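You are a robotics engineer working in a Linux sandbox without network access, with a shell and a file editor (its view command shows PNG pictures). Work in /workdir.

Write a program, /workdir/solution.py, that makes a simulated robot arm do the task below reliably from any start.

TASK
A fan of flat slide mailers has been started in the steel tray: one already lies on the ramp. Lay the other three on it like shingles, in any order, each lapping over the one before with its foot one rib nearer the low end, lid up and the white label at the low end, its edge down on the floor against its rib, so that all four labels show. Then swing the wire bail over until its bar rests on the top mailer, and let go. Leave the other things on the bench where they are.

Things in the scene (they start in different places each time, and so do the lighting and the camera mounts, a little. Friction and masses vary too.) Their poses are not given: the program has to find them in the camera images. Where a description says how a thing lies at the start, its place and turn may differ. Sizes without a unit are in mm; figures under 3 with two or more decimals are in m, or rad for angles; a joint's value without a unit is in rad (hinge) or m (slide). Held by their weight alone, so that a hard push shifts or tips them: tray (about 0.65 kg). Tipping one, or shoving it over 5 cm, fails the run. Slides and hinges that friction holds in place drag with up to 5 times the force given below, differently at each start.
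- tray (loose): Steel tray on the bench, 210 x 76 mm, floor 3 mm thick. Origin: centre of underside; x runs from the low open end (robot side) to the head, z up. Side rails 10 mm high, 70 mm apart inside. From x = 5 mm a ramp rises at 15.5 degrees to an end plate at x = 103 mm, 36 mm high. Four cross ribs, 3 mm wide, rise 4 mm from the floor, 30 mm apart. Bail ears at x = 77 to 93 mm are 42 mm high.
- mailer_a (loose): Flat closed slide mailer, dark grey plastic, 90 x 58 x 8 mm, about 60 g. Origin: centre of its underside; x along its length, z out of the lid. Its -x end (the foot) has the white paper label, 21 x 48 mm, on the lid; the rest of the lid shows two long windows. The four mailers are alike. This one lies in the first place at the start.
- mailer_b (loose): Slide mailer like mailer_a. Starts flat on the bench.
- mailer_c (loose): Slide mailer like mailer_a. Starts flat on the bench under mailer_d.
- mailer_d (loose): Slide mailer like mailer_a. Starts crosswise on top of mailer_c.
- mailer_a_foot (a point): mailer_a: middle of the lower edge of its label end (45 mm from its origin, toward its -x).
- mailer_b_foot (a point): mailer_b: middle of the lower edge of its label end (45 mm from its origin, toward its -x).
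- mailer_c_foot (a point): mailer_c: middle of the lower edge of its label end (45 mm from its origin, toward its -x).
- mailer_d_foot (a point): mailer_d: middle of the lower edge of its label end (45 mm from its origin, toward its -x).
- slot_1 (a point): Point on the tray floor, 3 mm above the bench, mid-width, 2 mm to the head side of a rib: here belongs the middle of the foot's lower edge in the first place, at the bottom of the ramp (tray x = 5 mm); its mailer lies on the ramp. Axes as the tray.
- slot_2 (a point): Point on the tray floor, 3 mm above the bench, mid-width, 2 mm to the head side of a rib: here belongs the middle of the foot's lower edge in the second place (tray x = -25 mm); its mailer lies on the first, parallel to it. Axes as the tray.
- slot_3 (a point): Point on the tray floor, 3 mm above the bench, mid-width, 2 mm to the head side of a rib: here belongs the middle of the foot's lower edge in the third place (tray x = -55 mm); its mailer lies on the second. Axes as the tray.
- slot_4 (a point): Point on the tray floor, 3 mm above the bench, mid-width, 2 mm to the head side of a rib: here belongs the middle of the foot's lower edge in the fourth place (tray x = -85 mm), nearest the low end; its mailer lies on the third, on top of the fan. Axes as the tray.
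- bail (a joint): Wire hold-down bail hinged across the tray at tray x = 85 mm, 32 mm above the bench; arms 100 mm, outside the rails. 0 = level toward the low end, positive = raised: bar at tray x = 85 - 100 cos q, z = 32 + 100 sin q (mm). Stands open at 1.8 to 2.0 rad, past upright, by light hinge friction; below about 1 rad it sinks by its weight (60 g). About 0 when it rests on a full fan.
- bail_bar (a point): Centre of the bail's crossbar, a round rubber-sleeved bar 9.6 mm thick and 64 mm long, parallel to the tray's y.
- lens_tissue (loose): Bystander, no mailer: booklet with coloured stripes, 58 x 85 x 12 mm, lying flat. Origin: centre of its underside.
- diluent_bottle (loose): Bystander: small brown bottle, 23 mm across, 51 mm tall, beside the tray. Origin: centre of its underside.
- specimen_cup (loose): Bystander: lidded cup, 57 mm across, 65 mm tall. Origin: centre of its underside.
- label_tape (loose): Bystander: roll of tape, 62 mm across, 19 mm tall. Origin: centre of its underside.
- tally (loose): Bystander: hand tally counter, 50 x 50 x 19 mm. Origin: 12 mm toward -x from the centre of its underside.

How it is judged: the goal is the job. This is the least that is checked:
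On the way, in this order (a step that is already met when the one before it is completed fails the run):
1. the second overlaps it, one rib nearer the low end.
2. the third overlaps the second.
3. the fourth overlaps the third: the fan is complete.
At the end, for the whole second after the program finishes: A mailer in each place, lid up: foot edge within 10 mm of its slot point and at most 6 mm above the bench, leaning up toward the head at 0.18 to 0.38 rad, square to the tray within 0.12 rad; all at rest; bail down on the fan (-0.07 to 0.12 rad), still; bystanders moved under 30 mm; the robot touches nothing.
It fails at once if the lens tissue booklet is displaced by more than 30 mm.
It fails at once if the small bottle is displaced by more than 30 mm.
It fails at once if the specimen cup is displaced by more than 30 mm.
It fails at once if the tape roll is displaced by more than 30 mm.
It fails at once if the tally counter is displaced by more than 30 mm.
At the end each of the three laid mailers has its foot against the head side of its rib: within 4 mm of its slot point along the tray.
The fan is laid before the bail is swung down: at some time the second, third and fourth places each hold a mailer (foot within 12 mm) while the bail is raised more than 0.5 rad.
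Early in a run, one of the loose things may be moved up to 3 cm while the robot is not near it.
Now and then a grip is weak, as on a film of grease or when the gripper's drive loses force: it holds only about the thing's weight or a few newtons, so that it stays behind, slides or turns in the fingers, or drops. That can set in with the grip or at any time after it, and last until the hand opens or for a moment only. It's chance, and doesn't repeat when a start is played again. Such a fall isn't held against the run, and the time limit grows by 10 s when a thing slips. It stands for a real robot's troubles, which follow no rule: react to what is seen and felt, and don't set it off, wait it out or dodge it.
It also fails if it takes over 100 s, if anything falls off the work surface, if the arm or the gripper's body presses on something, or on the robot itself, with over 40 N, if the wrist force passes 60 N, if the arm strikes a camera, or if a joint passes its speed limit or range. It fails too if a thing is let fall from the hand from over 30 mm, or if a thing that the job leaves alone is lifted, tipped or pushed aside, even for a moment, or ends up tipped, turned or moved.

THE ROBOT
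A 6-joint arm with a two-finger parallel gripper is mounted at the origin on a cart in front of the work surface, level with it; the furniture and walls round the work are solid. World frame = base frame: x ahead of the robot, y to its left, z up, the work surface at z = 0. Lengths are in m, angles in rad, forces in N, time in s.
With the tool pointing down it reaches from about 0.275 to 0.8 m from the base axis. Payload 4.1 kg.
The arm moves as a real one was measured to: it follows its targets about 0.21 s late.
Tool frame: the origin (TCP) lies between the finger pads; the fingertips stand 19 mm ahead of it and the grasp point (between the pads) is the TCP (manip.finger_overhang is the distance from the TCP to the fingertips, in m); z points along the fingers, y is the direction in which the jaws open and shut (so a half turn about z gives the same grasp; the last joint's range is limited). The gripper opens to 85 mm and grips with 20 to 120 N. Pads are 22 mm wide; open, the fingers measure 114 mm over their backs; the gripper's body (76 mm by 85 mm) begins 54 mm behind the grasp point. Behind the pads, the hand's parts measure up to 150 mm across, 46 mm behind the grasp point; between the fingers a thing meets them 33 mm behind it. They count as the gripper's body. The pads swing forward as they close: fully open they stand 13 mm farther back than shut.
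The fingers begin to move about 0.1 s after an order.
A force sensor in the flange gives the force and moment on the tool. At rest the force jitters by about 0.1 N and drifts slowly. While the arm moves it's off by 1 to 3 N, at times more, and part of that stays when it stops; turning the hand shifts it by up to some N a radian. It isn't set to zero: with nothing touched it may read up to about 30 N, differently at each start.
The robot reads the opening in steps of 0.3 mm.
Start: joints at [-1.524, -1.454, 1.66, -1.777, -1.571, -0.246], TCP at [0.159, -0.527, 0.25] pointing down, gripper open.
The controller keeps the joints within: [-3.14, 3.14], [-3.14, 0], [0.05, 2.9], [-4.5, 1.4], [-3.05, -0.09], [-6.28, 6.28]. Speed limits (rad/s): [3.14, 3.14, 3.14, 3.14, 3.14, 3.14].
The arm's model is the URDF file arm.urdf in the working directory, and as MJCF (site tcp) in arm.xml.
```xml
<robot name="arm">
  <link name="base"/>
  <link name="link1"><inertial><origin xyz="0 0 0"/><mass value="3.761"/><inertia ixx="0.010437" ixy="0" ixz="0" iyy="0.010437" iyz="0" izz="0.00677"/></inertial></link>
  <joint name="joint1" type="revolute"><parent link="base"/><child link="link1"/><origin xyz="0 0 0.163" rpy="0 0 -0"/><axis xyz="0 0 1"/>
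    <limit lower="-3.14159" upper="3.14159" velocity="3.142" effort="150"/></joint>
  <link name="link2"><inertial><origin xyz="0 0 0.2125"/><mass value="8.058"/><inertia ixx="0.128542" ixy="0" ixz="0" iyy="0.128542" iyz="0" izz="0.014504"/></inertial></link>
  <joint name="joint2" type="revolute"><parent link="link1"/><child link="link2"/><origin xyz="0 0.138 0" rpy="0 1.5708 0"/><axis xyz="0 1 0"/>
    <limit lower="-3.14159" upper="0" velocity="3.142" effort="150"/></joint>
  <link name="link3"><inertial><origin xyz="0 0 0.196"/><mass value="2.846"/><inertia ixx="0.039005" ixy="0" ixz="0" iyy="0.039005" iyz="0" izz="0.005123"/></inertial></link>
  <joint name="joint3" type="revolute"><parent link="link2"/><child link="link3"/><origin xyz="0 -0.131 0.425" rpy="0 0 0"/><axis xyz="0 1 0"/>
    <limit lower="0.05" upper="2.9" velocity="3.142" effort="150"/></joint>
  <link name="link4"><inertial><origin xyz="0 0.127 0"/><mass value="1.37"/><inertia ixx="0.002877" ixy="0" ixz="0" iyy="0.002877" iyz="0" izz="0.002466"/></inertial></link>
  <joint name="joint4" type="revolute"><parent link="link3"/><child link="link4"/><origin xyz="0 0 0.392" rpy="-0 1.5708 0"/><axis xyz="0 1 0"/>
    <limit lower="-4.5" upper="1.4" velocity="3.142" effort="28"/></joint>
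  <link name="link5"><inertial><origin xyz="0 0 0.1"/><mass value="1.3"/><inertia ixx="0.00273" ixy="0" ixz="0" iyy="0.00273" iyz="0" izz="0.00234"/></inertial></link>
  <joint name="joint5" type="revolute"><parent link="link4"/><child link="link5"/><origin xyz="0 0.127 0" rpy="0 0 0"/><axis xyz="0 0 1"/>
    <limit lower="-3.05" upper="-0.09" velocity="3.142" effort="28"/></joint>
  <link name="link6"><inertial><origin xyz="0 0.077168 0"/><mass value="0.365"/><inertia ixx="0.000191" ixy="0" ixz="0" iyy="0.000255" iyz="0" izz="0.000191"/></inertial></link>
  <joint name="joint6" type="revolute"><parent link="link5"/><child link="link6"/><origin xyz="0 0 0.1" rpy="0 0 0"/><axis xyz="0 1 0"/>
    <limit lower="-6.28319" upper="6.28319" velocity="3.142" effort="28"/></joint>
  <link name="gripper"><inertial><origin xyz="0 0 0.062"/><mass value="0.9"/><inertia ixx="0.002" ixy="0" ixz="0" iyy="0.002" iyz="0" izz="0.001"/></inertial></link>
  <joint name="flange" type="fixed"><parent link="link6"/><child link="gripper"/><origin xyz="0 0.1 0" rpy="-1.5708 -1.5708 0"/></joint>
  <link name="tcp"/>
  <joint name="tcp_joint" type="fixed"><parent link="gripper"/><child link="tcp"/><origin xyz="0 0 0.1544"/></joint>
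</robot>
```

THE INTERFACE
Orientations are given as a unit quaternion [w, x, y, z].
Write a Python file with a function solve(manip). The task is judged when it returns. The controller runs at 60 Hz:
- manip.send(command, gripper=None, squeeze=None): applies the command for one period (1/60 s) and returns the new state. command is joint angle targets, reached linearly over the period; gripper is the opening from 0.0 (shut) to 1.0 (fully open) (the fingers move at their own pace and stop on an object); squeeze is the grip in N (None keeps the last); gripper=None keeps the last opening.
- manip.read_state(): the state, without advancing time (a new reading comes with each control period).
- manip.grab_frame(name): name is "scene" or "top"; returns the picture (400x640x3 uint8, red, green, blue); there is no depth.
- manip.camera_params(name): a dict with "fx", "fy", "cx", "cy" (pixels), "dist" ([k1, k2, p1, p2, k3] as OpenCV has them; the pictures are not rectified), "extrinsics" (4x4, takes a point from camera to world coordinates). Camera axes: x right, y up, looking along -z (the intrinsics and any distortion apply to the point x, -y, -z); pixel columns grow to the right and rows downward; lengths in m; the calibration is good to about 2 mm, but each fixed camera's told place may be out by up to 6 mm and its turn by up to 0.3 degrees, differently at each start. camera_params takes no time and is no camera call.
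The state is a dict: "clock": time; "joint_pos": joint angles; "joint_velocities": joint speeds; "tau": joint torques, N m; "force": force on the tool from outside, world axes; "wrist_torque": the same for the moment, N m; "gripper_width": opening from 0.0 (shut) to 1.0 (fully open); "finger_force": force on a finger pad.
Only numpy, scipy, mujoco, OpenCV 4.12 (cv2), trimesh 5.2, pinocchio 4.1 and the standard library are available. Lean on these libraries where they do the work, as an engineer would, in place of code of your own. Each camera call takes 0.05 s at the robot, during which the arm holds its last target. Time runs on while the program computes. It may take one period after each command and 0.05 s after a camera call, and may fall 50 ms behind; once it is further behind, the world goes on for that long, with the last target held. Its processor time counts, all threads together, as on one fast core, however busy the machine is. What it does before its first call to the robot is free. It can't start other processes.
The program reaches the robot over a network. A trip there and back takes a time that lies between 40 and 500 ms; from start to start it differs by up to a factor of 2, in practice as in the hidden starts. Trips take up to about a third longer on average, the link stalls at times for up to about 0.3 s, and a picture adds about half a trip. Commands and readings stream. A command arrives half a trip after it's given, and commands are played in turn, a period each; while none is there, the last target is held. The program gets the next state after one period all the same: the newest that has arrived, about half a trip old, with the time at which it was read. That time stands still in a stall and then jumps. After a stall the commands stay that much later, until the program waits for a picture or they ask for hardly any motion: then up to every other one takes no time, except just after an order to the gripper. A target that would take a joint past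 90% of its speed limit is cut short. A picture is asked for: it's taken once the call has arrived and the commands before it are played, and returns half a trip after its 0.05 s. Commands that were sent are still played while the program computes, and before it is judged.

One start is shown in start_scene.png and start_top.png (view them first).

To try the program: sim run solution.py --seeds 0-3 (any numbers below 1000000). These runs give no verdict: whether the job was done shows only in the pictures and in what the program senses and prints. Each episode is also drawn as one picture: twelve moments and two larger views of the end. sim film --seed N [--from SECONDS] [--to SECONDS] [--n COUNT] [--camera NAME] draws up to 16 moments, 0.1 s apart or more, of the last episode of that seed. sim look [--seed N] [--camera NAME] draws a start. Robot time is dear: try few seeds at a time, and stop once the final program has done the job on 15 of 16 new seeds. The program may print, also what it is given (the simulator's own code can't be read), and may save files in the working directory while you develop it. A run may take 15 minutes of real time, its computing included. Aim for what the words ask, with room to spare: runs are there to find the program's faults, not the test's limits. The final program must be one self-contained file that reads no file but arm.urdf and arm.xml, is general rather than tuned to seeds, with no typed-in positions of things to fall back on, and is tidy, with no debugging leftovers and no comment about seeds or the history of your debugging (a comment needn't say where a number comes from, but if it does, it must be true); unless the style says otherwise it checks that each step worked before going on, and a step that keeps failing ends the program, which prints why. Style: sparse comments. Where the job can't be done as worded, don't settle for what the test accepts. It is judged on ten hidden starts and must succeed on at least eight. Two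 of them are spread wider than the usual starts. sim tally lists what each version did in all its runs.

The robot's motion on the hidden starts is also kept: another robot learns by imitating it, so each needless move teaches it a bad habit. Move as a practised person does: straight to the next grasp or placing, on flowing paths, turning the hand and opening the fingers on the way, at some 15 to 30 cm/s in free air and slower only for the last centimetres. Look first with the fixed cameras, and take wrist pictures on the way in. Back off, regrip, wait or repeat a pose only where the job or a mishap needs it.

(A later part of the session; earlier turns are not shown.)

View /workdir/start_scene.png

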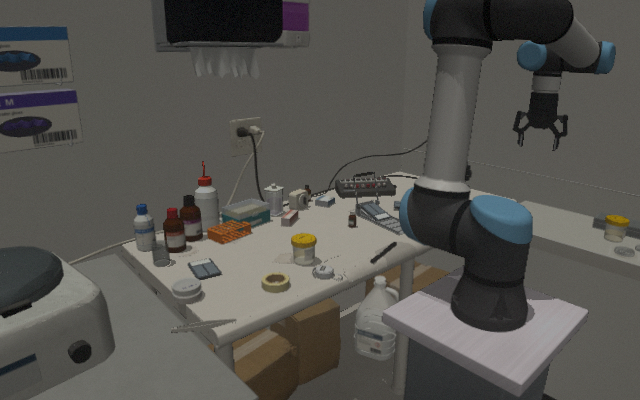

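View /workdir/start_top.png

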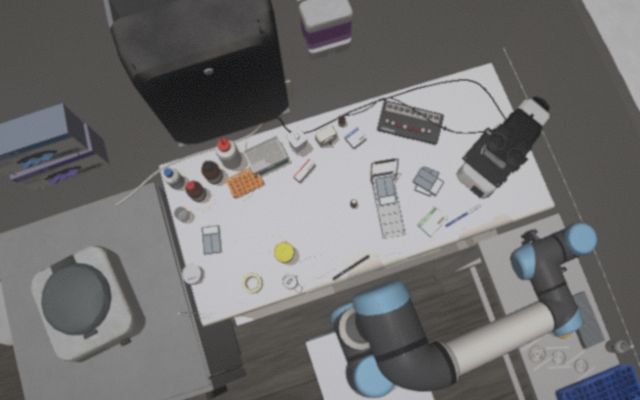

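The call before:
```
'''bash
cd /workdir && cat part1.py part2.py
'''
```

```text
"""Lay three slide mailers on the fan in the tray, then swing the bail down on them."""
import copy

import cv2
import mujoco
import numpy as np
from scipy.optimize import brentq, linprog
from scipy.spatial.transform import Rotation

cv2.setNumThreads(1)

RATE = 60
LENGTH, WIDTH, THICK = 0.090, 0.058, 0.008
LEAN = np.radians(15.5)
FLOOR = 0.003
SLOT_X = (0.005, -0.025, -0.055, -0.085)
HINGE, BAIL_ARM, BAR_RADIUS = np.array([0.085, 0.0, 0.032]), 0.100, 0.0048
FULL_OPEN = 0.085
DOWN = np.diag([1.0, -1.0, -1.0])

MODEL = mujoco.MjModel.from_xml_path("arm.xml")
DATA = mujoco.MjData(MODEL)


class Failure(Exception):
    pass


# ---------------------------------------------------------------- geometry

def frame(x=0.0, y=0.0, z=0.0, yaw=0.0, pitch=0.0, roll=0.0):
    """Homogeneous transform; a positive pitch raises the +x end."""
    cy, sy, cp, sp, cr, sr = (f(a) for a in (yaw, pitch, roll) for f in (np.cos, np.sin))
    return np.array([[cy * cp, -cy * sp * sr - sy * cr, -cy * sp * cr + sy * sr, x],
                     [sy * cp, -sy * sp * sr + cy * cr, -sy * sp * cr - cy * sr, y],
                     [sp, cp * sr, cp * cr, z],
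                     [0, 0, 0, 1]])


def apply(T, points):
    return np.asarray(points) @ T[:3, :3].T + T[:3, 3]


def wrap(angle, period=2 * np.pi):
    return (angle + period / 2) % period - period / 2


def heading(T):
    return np.arctan2(T[1, 0], T[0, 0])


def grid(xs, ys, z=0.0):
    X, Y = np.meshgrid(xs, ys)
    return np.stack([X, Y, np.full_like(X, z)], -1)


def slot_frame(k):
    """A mailer in place k (0..3) with its foot against the rib, in tray coordinates."""
    return frame(SLOT_X[k] - 0.001, 0, FLOOR, pitch=LEAN) @ frame(LENGTH / 2)


def bail_frame(angle):
    """Origin at the bar, x toward the hinge, in tray coordinates."""
    return frame(*HINGE, pitch=-angle) @ frame(-BAIL_ARM)


BAIL_REST = brentq(lambda a: (np.linalg.inv(slot_frame(3)) @ bail_frame(a))[2, 3] - THICK - BAR_RADIUS, -0.2, 0.2)


def link_frames(q):
    DATA.qpos[:] = q
    mujoco.mj_kinematics(MODEL, DATA)
    T = np.tile(np.eye(4), (MODEL.nbody, 1, 1))
    T[:, :3, :3], T[:, :3, 3] = DATA.xmat.reshape(-1, 3, 3), DATA.xpos
    return T


def tip_ahead(opening):
    """How far the fingertips stand ahead of the TCP; the pads swing on an arc."""
    return np.sqrt(0.0575 ** 2 - (opening / 2 - 0.0055) ** 2) - 0.0379


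# ---------------------------------------------------------------- what things look like
# A drawing is a list of layers, far to near. A layer is (quads, shades, solid): a solid quad
# hides the layers below, the others are printed on it. The bench has shade 0.

def rect(x0, x1, y0, y1, z):
    return [(x0, y0, z), (x1, y0, z), (x1, y1, z), (x0, y1, z)]


def box(x0, x1, y0, y1, z0, z1, top, side, prints=()):
    lid, base = rect(x0, x1, y0, y1, z1), rect(x0, x1, y0, y1, z0)
    quads = [lid] + [[base[i - 1], base[i], lid[i], lid[i - 1]] for i in range(4)]
    quads += [rect(*p[:4], z1) for p in prints]
    shades = [top] + [side] * 4 + [p[4] for p in prints]
    return np.array(quads), np.array(shades), np.arange(len(quads)) < 5


def placed(T, *layers):
    return [(apply(T, quads), shades, solid) for quads, shades, solid in layers]


MAILER = box(-0.045, 0.045, -0.029, 0.029, 0, THICK, -0.48, -0.65,
             [(-0.0417, -0.0207, -0.024, 0.024, 0.54),
              (-0.0145, 0.040, -0.024, -0.003, 0.2), (-0.0145, 0.040, 0.003, 0.024, 0.2)])
RAILS = [box(-0.105, 0.105, y - 0.0015, y + 0.0015, FLOOR, 0.010, -0.15, -0.5) for y in (-0.0365, 0.0365)]
TRAY = ([box(-0.105, 0.105, -0.038, 0.038, 0, FLOOR, -0.12, -0.5), RAILS[0]]
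        + [box(x - 0.005, x - 0.002, -0.035, 0.035, FLOOR, 0.007, -0.15, -0.5) for x in SLOT_X]
        + [box(0.101, 0.104, -0.038, 0.038, FLOOR, 0.036, -0.2, -0.6)]
        + placed(frame(SLOT_X[0], 0, FLOOR, pitch=LEAN), box(0, 0.101, -0.035, 0.035, -0.002, 0, -0.2, -0.5))
        + [RAILS[1]])
BAIL = ([box(0, BAIL_ARM, y - 0.002, y + 0.002, -0.002, 0.002, -0.5, -0.5) for y in (-0.044, 0.044)]
        + [box(-0.002, 0.002, -0.044, 0.044, -0.002, 0.002, -0.5, -0.5),
           box(-0.0042, 0.0042, -0.032, 0.032, -0.0042, 0.0042, -0.7, -0.7)])

# The arm's outline as capsules: link, two ends, radius.
CAPSULES = [(1, (0, 0, -0.16), (0, 0, 0.05), 0.072), (2, (0, -0.13, 0), (0, 0.04, 0), 0.068),
            (2, (0, 0, 0), (0, 0, 0.425), 0.058), (2, (0, -0.14, 0.425), (0, 0.04, 0.425), 0.068),
            (3, (0, 0, 0), (0, 0, 0.392), 0.046), (3, (0, -0.03, 0.392), (0, 0.127, 0.392), 0.046),
            (4, (0, 0.127, -0.025), (0, 0.127, 0.1), 0.046), (5, (0, -0.025, 0.1), (0, 0.1, 0.1), 0.046),
            (7, (0, 0, 0), (0, 0, 0.065), 0.046), (7, (0, -0.055, 0.108), (0, 0.055, 0.108), 0.022)]

# The arm's blue joint caps serve as calibration marks: link, centre, radius, pixel error.
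CAPS = [(5, (0.0012, -0.0364, 0.0991), 0.042, 0.2), (3, (-0.005, -0.0445, 0.3948), 0.042, 0.6)]
BLUR = 0.94


# ---------------------------------------------------------------- the camera

class Camera:
    """A fixed camera whose told pose is corrected from marks at known places."""

    def __init__(self, params):
        self.marks = []
        self.told = self.pose = np.array(params["extrinsics"], float)
        self.focal, self.centre = np.array([params["fx"], params["fy"]]), np.array([params["cx"], params["cy"]])
        self.dist = np.array(params["dist"], float)

    def project(self, points):
        p = (np.asarray(points) - self.pose[:3, 3]) @ self.pose[:3, :3]
        x, y = -p[..., 0] / p[..., 2], p[..., 1] / p[..., 2]
        k1, k2, p1, p2, k3 = self.dist
        r = x * x + y * y
        gain = 1 + r * (k1 + r * (k2 + r * k3))
        return self.centre + self.focal * np.stack([x * gain + 2 * p1 * x * y + p2 * (r + 2 * x * x),
                                                    y * gain + 2 * p2 * x * y + p1 * (r + 2 * y * y)], -1)

    def scale(self, point):
        return self.focal[0] / ((self.pose[:3, 3] - point) @ self.pose[:3, 2])

    def locate(self, pixel, z):
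        """The point at height z that appears at the pixel."""
        point = np.array([0.5, 0.0, z])
        for _ in range(5):
            u = self.project(point + 0.001 * np.eye(3, 3, -1))
            point[:2] += 0.001 * np.linalg.solve((u[1:] - u[0]).T, pixel - u[0])
        return point

    def calibrate(self):
        if not self.marks:
            return
        points, pixels, errors = (np.array(column) for column in zip(*self.marks))

        def misfit(x):
            self.pose = self.told.copy()
            self.pose[:3, 3] += 0.003 * x[:3]
            self.pose[:3, :3] = Rotation.from_rotvec(0.0025 * x[3:]).as_matrix() @ self.told[:3, :3]
            return (self.project(points) - pixels) / errors[:, None]

        r = misfit(np.zeros(6))
        J = np.stack([misfit(e) - r for e in np.eye(6)], -1)
        weight = np.ones(len(r))
        for _ in range(6):
            x = -np.linalg.solve(np.einsum("n,nia,nib->ab", weight, J, J) + np.eye(6),
                                 np.einsum("n,nia,ni->a", weight, J, r))
            weight = 1 / (1 + ((r + J @ x) ** 2).sum(1) / 9)
        misfit(x)

    def unblocked(self, q, opening):
        """Mask of the pixels that the arm leaves free."""
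        mask, links = np.ones((400, 640), np.uint8), link_frames(q)
        side = opening / 2 + 0.008
        fingers = [(7, (0, s * (side + 0.006), 0.115), (0, s * side, 0.16), 0.013) for s in (-1, 1)]
        for link, a, b, radius in CAPSULES + fingers:
            ends = apply(links[link], [a, b])
            u = np.clip(self.project(ends), -2000, 2000).round().astype(int).tolist()
            cv2.line(mask, u[0], u[1], 0, int(2 * radius * max(map(self.scale, ends))) + 1)
        return mask

    def share_seen(self, mask, T):
        """The part of a mailer's lid at T that lies in the mask."""
        lid = grid(np.linspace(-0.045, 0.045, 9), np.linspace(-0.029, 0.029, 6), THICK)
        u = self.project(apply(T, lid)).round().astype(int)
        return mask[u[..., 1].clip(0, 399), u[..., 0].clip(0, 639)].mean()


class Shot:
    def __init__(self, camera, rgb, state):
        self.camera, self.rgb, self.q = camera, rgb, np.array(state["joint_pos"])
        self.grey = cv2.cvtColor(rgb, cv2.COLOR_RGB2GRAY).astype(np.float32)
        self.free = camera.unblocked(self.q, state["gripper_width"] * FULL_OPEN)

    def shows(self, T):
        return self.camera.share_seen(self.free, T)

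    def sample(self, image, points):
        u = self.camera.project(points).astype(np.float32)
        return cv2.remap(image, u[..., 0], u[..., 1], cv2.INTER_LINEAR)

    def mark_caps(self):
        links = link_frames(self.q)
        sparse = self.rgb[::8, ::8].reshape(-1, 3).astype(np.float32) + 1
        white = np.median(sparse / sparse[:, 1:2], 0)
        for link, centre, radius, error in CAPS:
            point = apply(links[link], centre)
            pixel = self.blue_centre(self.camera.project(point), radius * self.camera.scale(point), white)
            if pixel is not None:
                self.camera.marks.append((point, pixel, error))
        self.camera.calibrate()

    def blue_centre(self, near, radius, white):
        corner, size = (near - 1.5 * radius - 4).astype(int), int(3 * radius) + 9
        if corner.min() < 0 or (corner + size > (640, 400)).any():
            return None
        red, green, blue = cv2.split(self.rgb[corner[1]:corner[1] + size, corner[0]:corner[0] + size] / white)
        tint = blue - red
        mask = ((tint > 0.12 * (blue + red + 10)) & (green > red + 0.4 * tint)).astype(np.uint8)
        count, labels, stats, centres = cv2.connectedComponentsWithStats(
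            cv2.morphologyEx(mask, cv2.MORPH_OPEN, np.ones((3, 3))))
        for i in range(1, count):
            if stats[i, 4] < 0.5 * radius ** 2 or np.linalg.norm(centres[i] + corner - near) > 9:
                continue
            blob = (labels == i).astype(np.uint8)
            core = cv2.erode(blob, np.ones((5, 5))).astype(np.float32)
            level = cv2.GaussianBlur(tint * core, (0, 0), 2) / (cv2.GaussianBlur(core, (0, 0), 2) + 1e-9)
            cover = np.clip(2 * tint / np.maximum(level, 5) - 0.5, 0, 1) * cv2.dilate(blob, np.ones((3, 3)))
            m = cv2.moments(np.maximum(cover, core))
            return corner + np.array([m["m10"], m["m01"]]) / m["m00"]
        return None


def render(quads, drawing, pixels):
    """How much each projected quad of a drawing covers each pixel."""
    edge = np.roll(quads, -1, 1) - quads
    normal = np.stack([edge[..., 1], -edge[..., 0]], -1) / (np.linalg.norm(edge, axis=-1, keepdims=True) + 1e-9)
    lines = np.concatenate([normal, -(normal * quads).sum(-1, keepdims=True)], -1) * (0.85 / BLUR)
    inside = np.tanh(lines.astype(np.float32) @ pixels)
    cover = 0.25 * np.maximum(inside[:, 0] + inside[:, 2], 0) * np.maximum(inside[:, 1] + inside[:, 3], 0)
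    light, end = np.ones(pixels.shape[1], np.float32), len(cover)
    for _, _, solid in drawing[::-1]:
        layer = cover[end - len(solid):end]
        hidden = np.minimum(layer[solid].sum(0), 1)
        layer *= light
        light, end = light * (1 - hidden), end - len(solid)
    return cover


def fit(shot, draw, x0, spread, focus=None, rounds=5):
    """Adjust x so that draw(x) matches the picture round the focus layers.

    spread is the prior deviation of each element. Returns x and a match score of at most 1.
    """
    camera, x0, spread = shot.camera, np.array(x0, float), np.array(spread, float)
    drawing = draw(x0)
    outline = camera.project(np.concatenate([layer[0] for layer in focus or drawing])).reshape(-1, 2)
    region = np.zeros_like(shot.free)
    cv2.fillConvexPoly(region, cv2.convexHull(outline.round().astype(np.int32)), 1)
    rows, cols = np.nonzero(cv2.dilate(region, np.ones((5, 5))) & shot.free)
    if len(rows) < 60:
        return x0, 0.0
    corner = np.array([cols.min(), rows.min()])
    values, rows, cols = shot.grey[rows, cols], rows - corner[1], cols - corner[0]
    pixels = np.stack([cols, rows, np.ones_like(rows)]).astype(np.float32)

    def smooth(stack):
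        canvas = np.zeros((rows.max() + 1, cols.max() + 1, len(stack)), np.float32)
        canvas[rows, cols] = stack.T
        return cv2.GaussianBlur(canvas, (11, 11), 2.5, borderType=cv2.BORDER_CONSTANT)[rows, cols].T

    support = smooth(np.ones((1, len(rows))))

    def detail(stack):
        return stack - smooth(stack) / support

    def cover(x):
        layers = draw(x)
        quads = camera.project(np.concatenate([layer[0] for layer in layers])) - corner
        return render(quads, layers, pixels)

    # Comparing the fine detail of log brightness takes out shadows and glare.
    # The overall contrast and each face's shade are fitted along with x.
    target = detail(np.log(values[None] + 5))[0]
    usual = np.concatenate([layer[1] for layer in drawing])
    x, tint, gain, weight, noise = x0.copy(), np.zeros(len(usual)), 1.0, np.ones(len(rows)), 0.1
    step = np.minimum(spread, 0.01) * 0.03
    for _ in range(rounds):
        faces, shades = cover(x), usual + tint
        seen, model = faces.sum(1) > 0.5, np.maximum(1 + shades @ faces, 0.1)
        slopes = [shades @ (cover(x + e) - faces) * (s / e.sum()) for e, s in zip(np.diag(step), spread)]
        A = detail(np.vstack([np.log(model), gain * np.vstack([0.1 * faces[seen], slopes]) / model])).astype(float)
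        n = len(A) - len(x)
        prior = np.concatenate([[1.0], -tint[seen] / 0.1, (x0 - x) / spread])
        for _ in range(2):
            B = A * (weight / noise ** 2)
            u = np.linalg.solve(B @ A.T + np.eye(len(A)), B @ target + prior)
            error = target - u @ A
            weight = 1 / (1 + (error / (3.5 * np.median(abs(error)) + 0.01)) ** 2)
        gain, x = max(u[0], 0.2), x + u[n:] * spread
        tint[seen] = np.clip(tint[seen] + 0.1 * u[1:n], -0.25, 0.25)
        if (abs(u[n:] * spread) < 0.01 * np.minimum(spread, 0.02)).all():
            break
    inside = cv2.erode(region, np.ones((3, 3)))[rows + corner[1], cols + corner[0]] > 0
    if inside.sum() < 30 or u[0] < 0.2:
        return x, 0.0
    return x, float(np.corrcoef(target[inside], A[0, inside])[0, 1])


CELL, REACH = 0.004, 13
YAWS = np.arange(48) * np.pi / 24


def sharpened(image):
    return image - 0.75 * cv2.GaussianBlur(image, (0, 0), 2)


def templates():
    """A mailer's lid seen from above at each of YAWS, and where each counts."""
    cells = grid(*[np.arange(-REACH, REACH + 1) * CELL] * 2).reshape(-1, 3)
    u, v, _ = np.stack([apply(frame(yaw=-a), cells) for a in YAWS]).transpose(2, 0, 1)
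    look = np.zeros_like(u)
    for quad, shade in zip(MAILER[0][[0, 5, 6, 7]], MAILER[1][[0, 5, 6, 7]]):
        along, across = (np.tanh((w - quad[0, i]) / 0.0036) - np.tanh((w - quad[2, i]) / 0.0036)
                         for i, w in enumerate((u, v)))
        look += shade * along * across / 4
    look = np.array([sharpened(row.reshape(2 * REACH + 1, -1)).ravel() for row in look])
< truncated lines 336-343 >
    """The best matches (score, x, y, yaw) for a lid at height z with its centre between low and high."""
    xs, ys = (np.arange(a - REACH * CELL, b + REACH * CELL, CELL) for a, b in zip(low, high))
    points = grid(xs, ys, z)
    image, free = shot.sample(shot.grey, points), shot.sample(shot.free, points).astype(np.float32)
    image = sharpened(image / image.mean() - 1)
    if ignore is not None:
        local = abs(apply(np.linalg.inv(ignore), points))
        free *= (local[..., 0] > 0.049) | (local[..., 1] > 0.033)
    inner = (slice(REACH, -REACH),) * 2
    contrast = cv2.blur(image * image, (15, 15)) - cv2.blur(image, (15, 15)) ** 2
    rows, cols = np.nonzero(contrast[inner] > 0.03 ** 2)
    size = 2 * REACH + 1
    I, M = (np.lib.stride_tricks.sliding_window_view(a, (size, size))[rows, cols].reshape(-1, size * size)
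            for a in (image * free, free))
    n, sum_i, sum_t = M @ COUNTS + 1e-3, I @ COUNTS, M @ LOOKS
    score = (I @ LOOKS - sum_i * sum_t / n) / np.sqrt(
        ((I * I) @ COUNTS - sum_i ** 2 / n + 0.1) * (M @ LOOKS ** 2 - sum_t ** 2 / n + 0.1))
    score *= yaws if ignore is not None else yaws * n / COUNTS.sum(0)
    best, where, found = score.max(1), points[inner][rows, cols, :2], []
    while len(found) < count and best.size and best.max() > 0:
        i = best.argmax()
        found.append((best[i], *where[i], YAWS[score[i].argmax()]))
        best[np.linalg.norm(where - where[i], axis=1) < 0.03] = 0
    return found


# ---------------------------------------------------------------- the bench

def surface(drawing, points):
    """Height of the highest top face of a drawing over each point."""
    height = np.zeros(points.shape[:-1])
    for quads, _, _ in drawing:
        origin, sides = quads[0, 0], quads[0, [1, 3]] - quads[0, 0]
        ab = (points[..., :2] - origin[:2]) @ np.linalg.inv(sides[:, :2])
        over = (abs(ab - 0.5) <= 0.5).all(-1)
        height = np.maximum(height, over * (origin[2] + ab @ sides[:, 2]))
    return height


def resting(x, y, yaw, drawing):
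    """The frame of a mailer that lies at x, y, yaw on whatever the drawing has there."""
    local = grid(np.linspace(-0.043, 0.043, 44), np.linspace(-0.028, 0.028, 29)).reshape(-1, 3)
    ground = surface(drawing, apply(frame(x, y, 0, yaw), local))
    if not ground.any():
        return frame(x, y, 0, yaw)
    plane = np.column_stack([np.ones(len(local)), local[:, :2]])
    z, along, across = linprog([1, 0, 0], -plane, -ground, bounds=(None, None)).x
    return frame(x, y, z, yaw, np.arctan(along), np.arctan(across))


def distance(A, B):
    return np.linalg.norm(A[:2, 3] - B[:2, 3])


class Mailer:
    """A mailer still to be laid, the picture it was last seen in and the mailer under it."""

    def __init__(self, T, shot=None, under=None):
        self.T, self.shot, self.under, self.fallen = T, shot, under, False


class Bench:
    """Where the tray, the bail and the mailers are. The fan is kept in tray coordinates."""

    LOW, HIGH = (0.28, -0.50), (0.76, 0.46)
    MATCH = 0.72

    def __init__(self, shot):
        self.fan, self.loose, self.bail = [slot_frame(0)], [], 1.9
        if not self.find_tray(shot, self.LOW, self.HIGH):
            raise Failure("can't find the tray")
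        fits = [self.fit_mailer(shot, frame(x, y, 0, yaw))
                for _, x, y, yaw in search(shot, self.LOW, self.HIGH, THICK, 10)]
        lids = [T for T, score in sorted(fits, key=lambda f: -f[1])
                if score > self.MATCH and self.is_lid(shot, T) and not self.near_tray(T[:3, 3], 0.02)]
        lids = [T for i, T in enumerate(lids) if all(distance(T, U) > 0.07 for U in lids[:i])][:2]
        if len(lids) < 2:
            raise Failure("can't find the single mailer and the crossed pair")
        below = [self.beneath(shot, T) for T in lids]
        pair = int(below[1][0] > below[0][0])
        lowest = Mailer(below[pair][1])
        self.loose = [Mailer(lids[pair] @ frame(z=THICK), under=lowest), Mailer(lids[1 - pair]), lowest]
        self.clutter = self.find_clutter(shot)

    # -- drawings

    def drawing(self, tray=None, fan=None):
        mailers = [layer for T in (self.fan if fan is None else fan) for layer in placed(T, MAILER)]
        return placed(self.tray if tray is None else tray, *TRAY, *mailers, *placed(bail_frame(self.bail), *BAIL))

    def solids(self, at, without):
        """What a mailer or a fingertip near the frame `at` could come down on."""
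        layers = self.drawing()[:-len(BAIL)] if self.near_tray(at[:3, 3], 0.08) else []
        for other in sorted(self.loose, key=lambda m: m.T[2, 3]):
            if without not in (other, other.under) and distance(other.T, at) < 0.13:
                layers += placed(other.T, MAILER)
        return layers

    def near_tray(self, points, margin):
        return (abs(apply(np.linalg.inv(self.tray), points)[..., :2]) < np.array([0.105, 0.038]) + margin).all(-1)

    def fan_top(self):
        return self.tray @ self.fan[-1]

    def follow_calibration(self, old, new):
        """Move every estimate to where the corrected camera puts what the old one saw."""
        def moved(T):
            ends = apply(T, [(0, 0, THICK), (0.05, 0, THICK)])
            a, b = (new.locate(old.project(end), end[2]) for end in ends)
            turn = np.arctan2(*(b - a)[1::-1]) - np.arctan2(*(ends[1] - ends[0])[1::-1])
            return frame(*a, turn) @ frame(*-ends[0]) @ T

        self.tray = moved(self.tray)
        for mailer in self.loose:
            mailer.T = moved(mailer.T)

    def on_top(self):
        return [m for m in self.loose if all(other.under is not m for other in self.loose)]

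    # -- tray and bail

    def find_tray(self, shot, low, high):
        """Find the tray by the first mailer, with the rails and the end plate round it."""
        lids = search(shot, low, high, 0.023, 10, abs(wrap(YAWS)) < 1.0)
        trays = [frame(x, y, 0, yaw) @ frame(-0.046) for _, x, y, yaw in lids]
        trays.sort(key=lambda tray: -self.tray_lines(shot, tray)[1])
        best = 0.0
        for tray in trays[:4]:
            tray, match = self.fit_tray(shot, tray, (0.005, 0.005, 0.08))
            score = match * np.sqrt(self.tray_lines(shot, tray).prod())
            if match > 0.55 and score > max(best, 0.08):
                self.tray, best = tray, score
        if best:
            self.find_bail(shot, np.arange(1.7, 2.11, 0.025))
        return best > 0

    @staticmethod
    def tray_lines(shot, tray):
        """How dark the fainter rail and the end plate are against the bench beside them."""
        rail = grid(np.linspace(-0.1, -0.005, 30), np.linspace(0.033, 0.048, 8), 0.005)
        plate = grid(np.linspace(0.098, 0.122, 8), np.linspace(-0.03, 0.03, 20), 0.033).transpose(1, 0, 2)
        strips = [shot.sample(shot.grey, apply(tray, strip)) for strip in (rail, rail * (1, -1, 1), plate)]
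        left, right, end = (np.median(1 - grey[:5].min(0) / (grey[5:].max(0) + 1)) for grey in strips)
        return np.maximum((min(left, right), end), 0)

    @staticmethod
    def tray_outline(tray):
        return placed(tray, TRAY[0], *placed(slot_frame(0), MAILER))

    def fit_tray(self, shot, tray, spread):
        x, score = fit(shot, lambda p: self.drawing(tray @ frame(*p[:2], 0, p[2])), (0, 0, 0), spread,
                       self.tray_outline(tray))
        return tray @ frame(*x[:2], 0, x[2]), score

    def bar_darkness(self, shot, angle):
        strip = grid(np.array([-0.009, 0, 0.009]), np.linspace(-0.028, 0.028, 15))
        points = apply(frame(*(self.tray @ bail_frame(angle))[:3, 3], heading(self.tray)), strip)
        before, on, after = np.log(shot.sample(shot.grey, points).T + 5)
        free = shot.sample(shot.free, points).all(1)
        return np.median(((before + after) / 2 - on)[free]) if free.sum() > 4 else 0.0

    def find_bail(self, shot, angles):
        """Look for the dark bar at these angles and refine the best one. False if it isn't there."""
        angle = max(angles, key=lambda a: self.bar_darkness(shot, a))
        if self.bar_darkness(shot, angle) < 0.3:
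            return False
        (self.bail,), _ = fit(shot, lambda p: placed(self.tray @ bail_frame(p[0]), *BAIL), [angle], [0.05],
                              placed(self.tray @ bail_frame(angle), *BAIL[2:]))
        return True

    def measure_fan(self, shot):
        """Refit the tray and its top mailer. False if that mailer does not show near its place."""
        k = len(self.fan) - 1

        def top(p):
            return frame(*p[3:5]) @ slot_frame(k) @ frame(yaw=p[5])

        x, _ = fit(shot, lambda p: self.drawing(self.tray @ frame(*p[:2], 0, p[2]), self.fan[:k] + [top(p)]),
                   np.zeros(6), (0.004, 0.002, 0.015, 0.005, 0.005, 0.1), self.tray_outline(self.tray), 7)
        self.tray, self.fan[k] = self.tray @ frame(*x[:2], 0, x[2]), top(x)
        return self.is_lid(shot, self.fan_top())

    def off_slot(self, T, k):
        """How far a mailer's foot is along and across from place k, and how much it is turned."""
        local, foot = np.linalg.inv(self.tray) @ T, (-LENGTH / 2, 0, 0)
        along, across, _ = apply(local, foot) - apply(slot_frame(k), foot)
        return along, across, heading(local)

    def add_to_fan(self, T, against_rib):
        """A mailer that has been felt against its rib also tells how far it has nudged the tray."""
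        k = len(self.fan)
        if against_rib:
            self.tray = self.tray @ frame(self.off_slot(T, k)[0])
        along, across, turn = self.off_slot(T, k)
        self.fan.append(frame(along, across) @ slot_frame(k) @ frame(-LENGTH / 2, yaw=turn) @ frame(LENGTH / 2))

    def in_slot(self, T, k, slack):
        along, across, turn = self.off_slot(T, k)
        return -0.004 < along < slack and abs(across) < 0.007 and abs(turn) < 0.09

    # -- loose things

    @staticmethod
    def fit_mailer(shot, T, around=()):
        x, score = fit(shot, lambda p: [*around, *placed(frame(*p[:2]) @ T @ frame(yaw=p[2]), MAILER)],
                       (0, 0, 0), (0.01, 0.01, 0.2), placed(T, MAILER))
        return frame(*x[:2]) @ T @ frame(yaw=x[2]), score

    @staticmethod
    def is_lid(shot, T):
        """Whether a framed label and the strip between the windows show at T; shadows don't fool this."""
        def ridge(xs, ys, axis):
            points = apply(T, grid(np.array(xs), np.array(ys), THICK))
            first, middle, last = np.moveaxis(np.log(shot.sample(shot.grey, points) + 5), axis, 0)
            free = shot.sample(shot.free, points).all(axis)
            return np.median((middle - (first + last) / 2)[free]) if free.sum() > 3 else np.nan

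        label = ridge((-0.017, -0.031, -0.0435), np.linspace(-0.018, 0.018, 13), 1)
        rim = ridge(np.linspace(-0.036, -0.026, 6), (-0.0265, 0, 0.0265), 0)
        strip = ridge(np.linspace(-0.008, 0.034, 15), (-0.01, 0, 0.01), 0)
        return np.fmin(label, rim) > 0.17 and strip < -0.04

    @staticmethod
    def beneath(shot, T):
        """How strongly a second mailer shows on both sides of the one at T, and its frame."""
        crosswise = abs(wrap(YAWS - heading(T), np.pi)) > 0.4
        score, x, y, yaw = search(shot, T[:2, 3] - 0.012, T[:2, 3] + 0.013, THICK, 1, crosswise, T)[0]
        flanks = apply(T, grid(np.linspace(-0.04, 0.04, 20), np.r_[-0.046:-0.037:0.002, 0.038:0.047:0.002], THICK))
        fine = abs(shot.sample(shot.grey - cv2.GaussianBlur(shot.grey, (0, 0), 2), flanks))
        return score * fine.reshape(2, -1).mean(1).min(), frame(x, y, 0, yaw)

    def refit(self, mailer, shot, T):
        """Fit a loose mailer whose lid shows about at T, resting on what is under it."""
        solids = self.solids(T, mailer)
        for _ in range(3):
            pixel, height = shot.camera.project(apply(T, (0, 0, THICK))), T[2, 3]
            rest = resting(*T[:2, 3], heading(T), solids)
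            lid = apply(rest, (0, 0, THICK))
            T, score = self.fit_mailer(shot, frame(*shot.camera.locate(pixel, lid[2]) - lid) @ rest, solids)
            if abs(T[2, 3] - height) < 0.001:
                break
        return T, score

    def track(self, mailer, shot, reach=0.04):
        """Find a loose mailer again within reach of where it was."""
        was, lower, best = mailer.T, mailer.under, self.MATCH
        taken = [m.T for m in self.loose if m is not mailer] + [self.tray @ T for T in self.fan]
        low, high = np.maximum(was[:2, 3] - reach, self.LOW), np.minimum(was[:2, 3] + reach, self.HIGH)
        found = search(shot, low, high, was[2, 3] + THICK, min(1 + int(reach / 0.03), 10))
        if lower and found and np.linalg.norm(found[0][1:3] - was[:2, 3]) > 0.006:
            lower.T = self.beneath(shot, frame(*found[0][1:3], was[2, 3], found[0][3]))[1]
        for _, x, y, yaw in found:
            T = frame(x, y, was[2, 3], yaw)
            if any(distance(T, U) < 0.012 and abs(wrap(yaw - heading(U))) < 0.2 for U in taken):
                continue
            T, score = self.refit(mailer, shot, T)
            if score > best and shot.shows(T) > 0.7 and self.is_lid(shot, T):
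                best, mailer.T, mailer.shot = score, T, shot
            if best > 0.93:
                break
        if mailer.shot is shot and mailer.T[2, 3] > 0.003:
            near = [m for m in self.on_top() + [lower] if m and m is not mailer and distance(m.T, mailer.T) < 0.08]
            mailer.under = min(near, key=lambda m: distance(m.T, mailer.T), default=None)
        return mailer.shot is shot

    def unlike_bench(self, shot, points, darker):
        """Which points are coloured or dark, other than the tray, the mailers and the arm."""
        rgb = shot.sample(shot.rgb, points) + 1.0
        rgb /= np.median(rgb.reshape(-1, 3), 0)
        odd = (rgb.max(-1) > 1.3 * rgb.min(-1)) | (rgb.mean(-1) < darker)
        pixels, known = shot.camera.project(points).round().astype(int), 1 - shot.free
        for quads, _, _ in self.drawing() + [placed(m.T, MAILER)[0] for m in self.loose]:
            cv2.fillConvexPoly(known, cv2.convexHull(shot.camera.project(quads).reshape(-1, 2).astype(np.int32)), 1)
        known = cv2.dilate(known, np.ones((7, 7)))
        return odd & (known[pixels[..., 1].clip(0, 399), pixels[..., 0].clip(0, 639)] == 0)

    def find_clutter(self, shot):
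        """Places where something may stand too tall to pass over low."""
        points = grid(np.arange(0.33, 0.72, 0.005), np.arange(-0.42, 0.42, 0.005), 0.04)
        return points[self.unlike_bench(shot, points, 0.6)][:, :2]

    def crowded(self, mailer):
        """Whether something shows where the open fingers would pass a mailer."""
        across = np.arange(-0.12, 0.121, 0.004)
        points = apply(mailer.T, grid(np.arange(-0.024, 0.025, 0.004), across, 0.015))
        odd = self.unlike_bench(mailer.shot, points, 0.75)[(abs(across) > 0.04) & (abs(across) < 0.085)]
        return odd.sum() > 3 or self.near_tray(mailer.T[:3, 3], 0.09)
```

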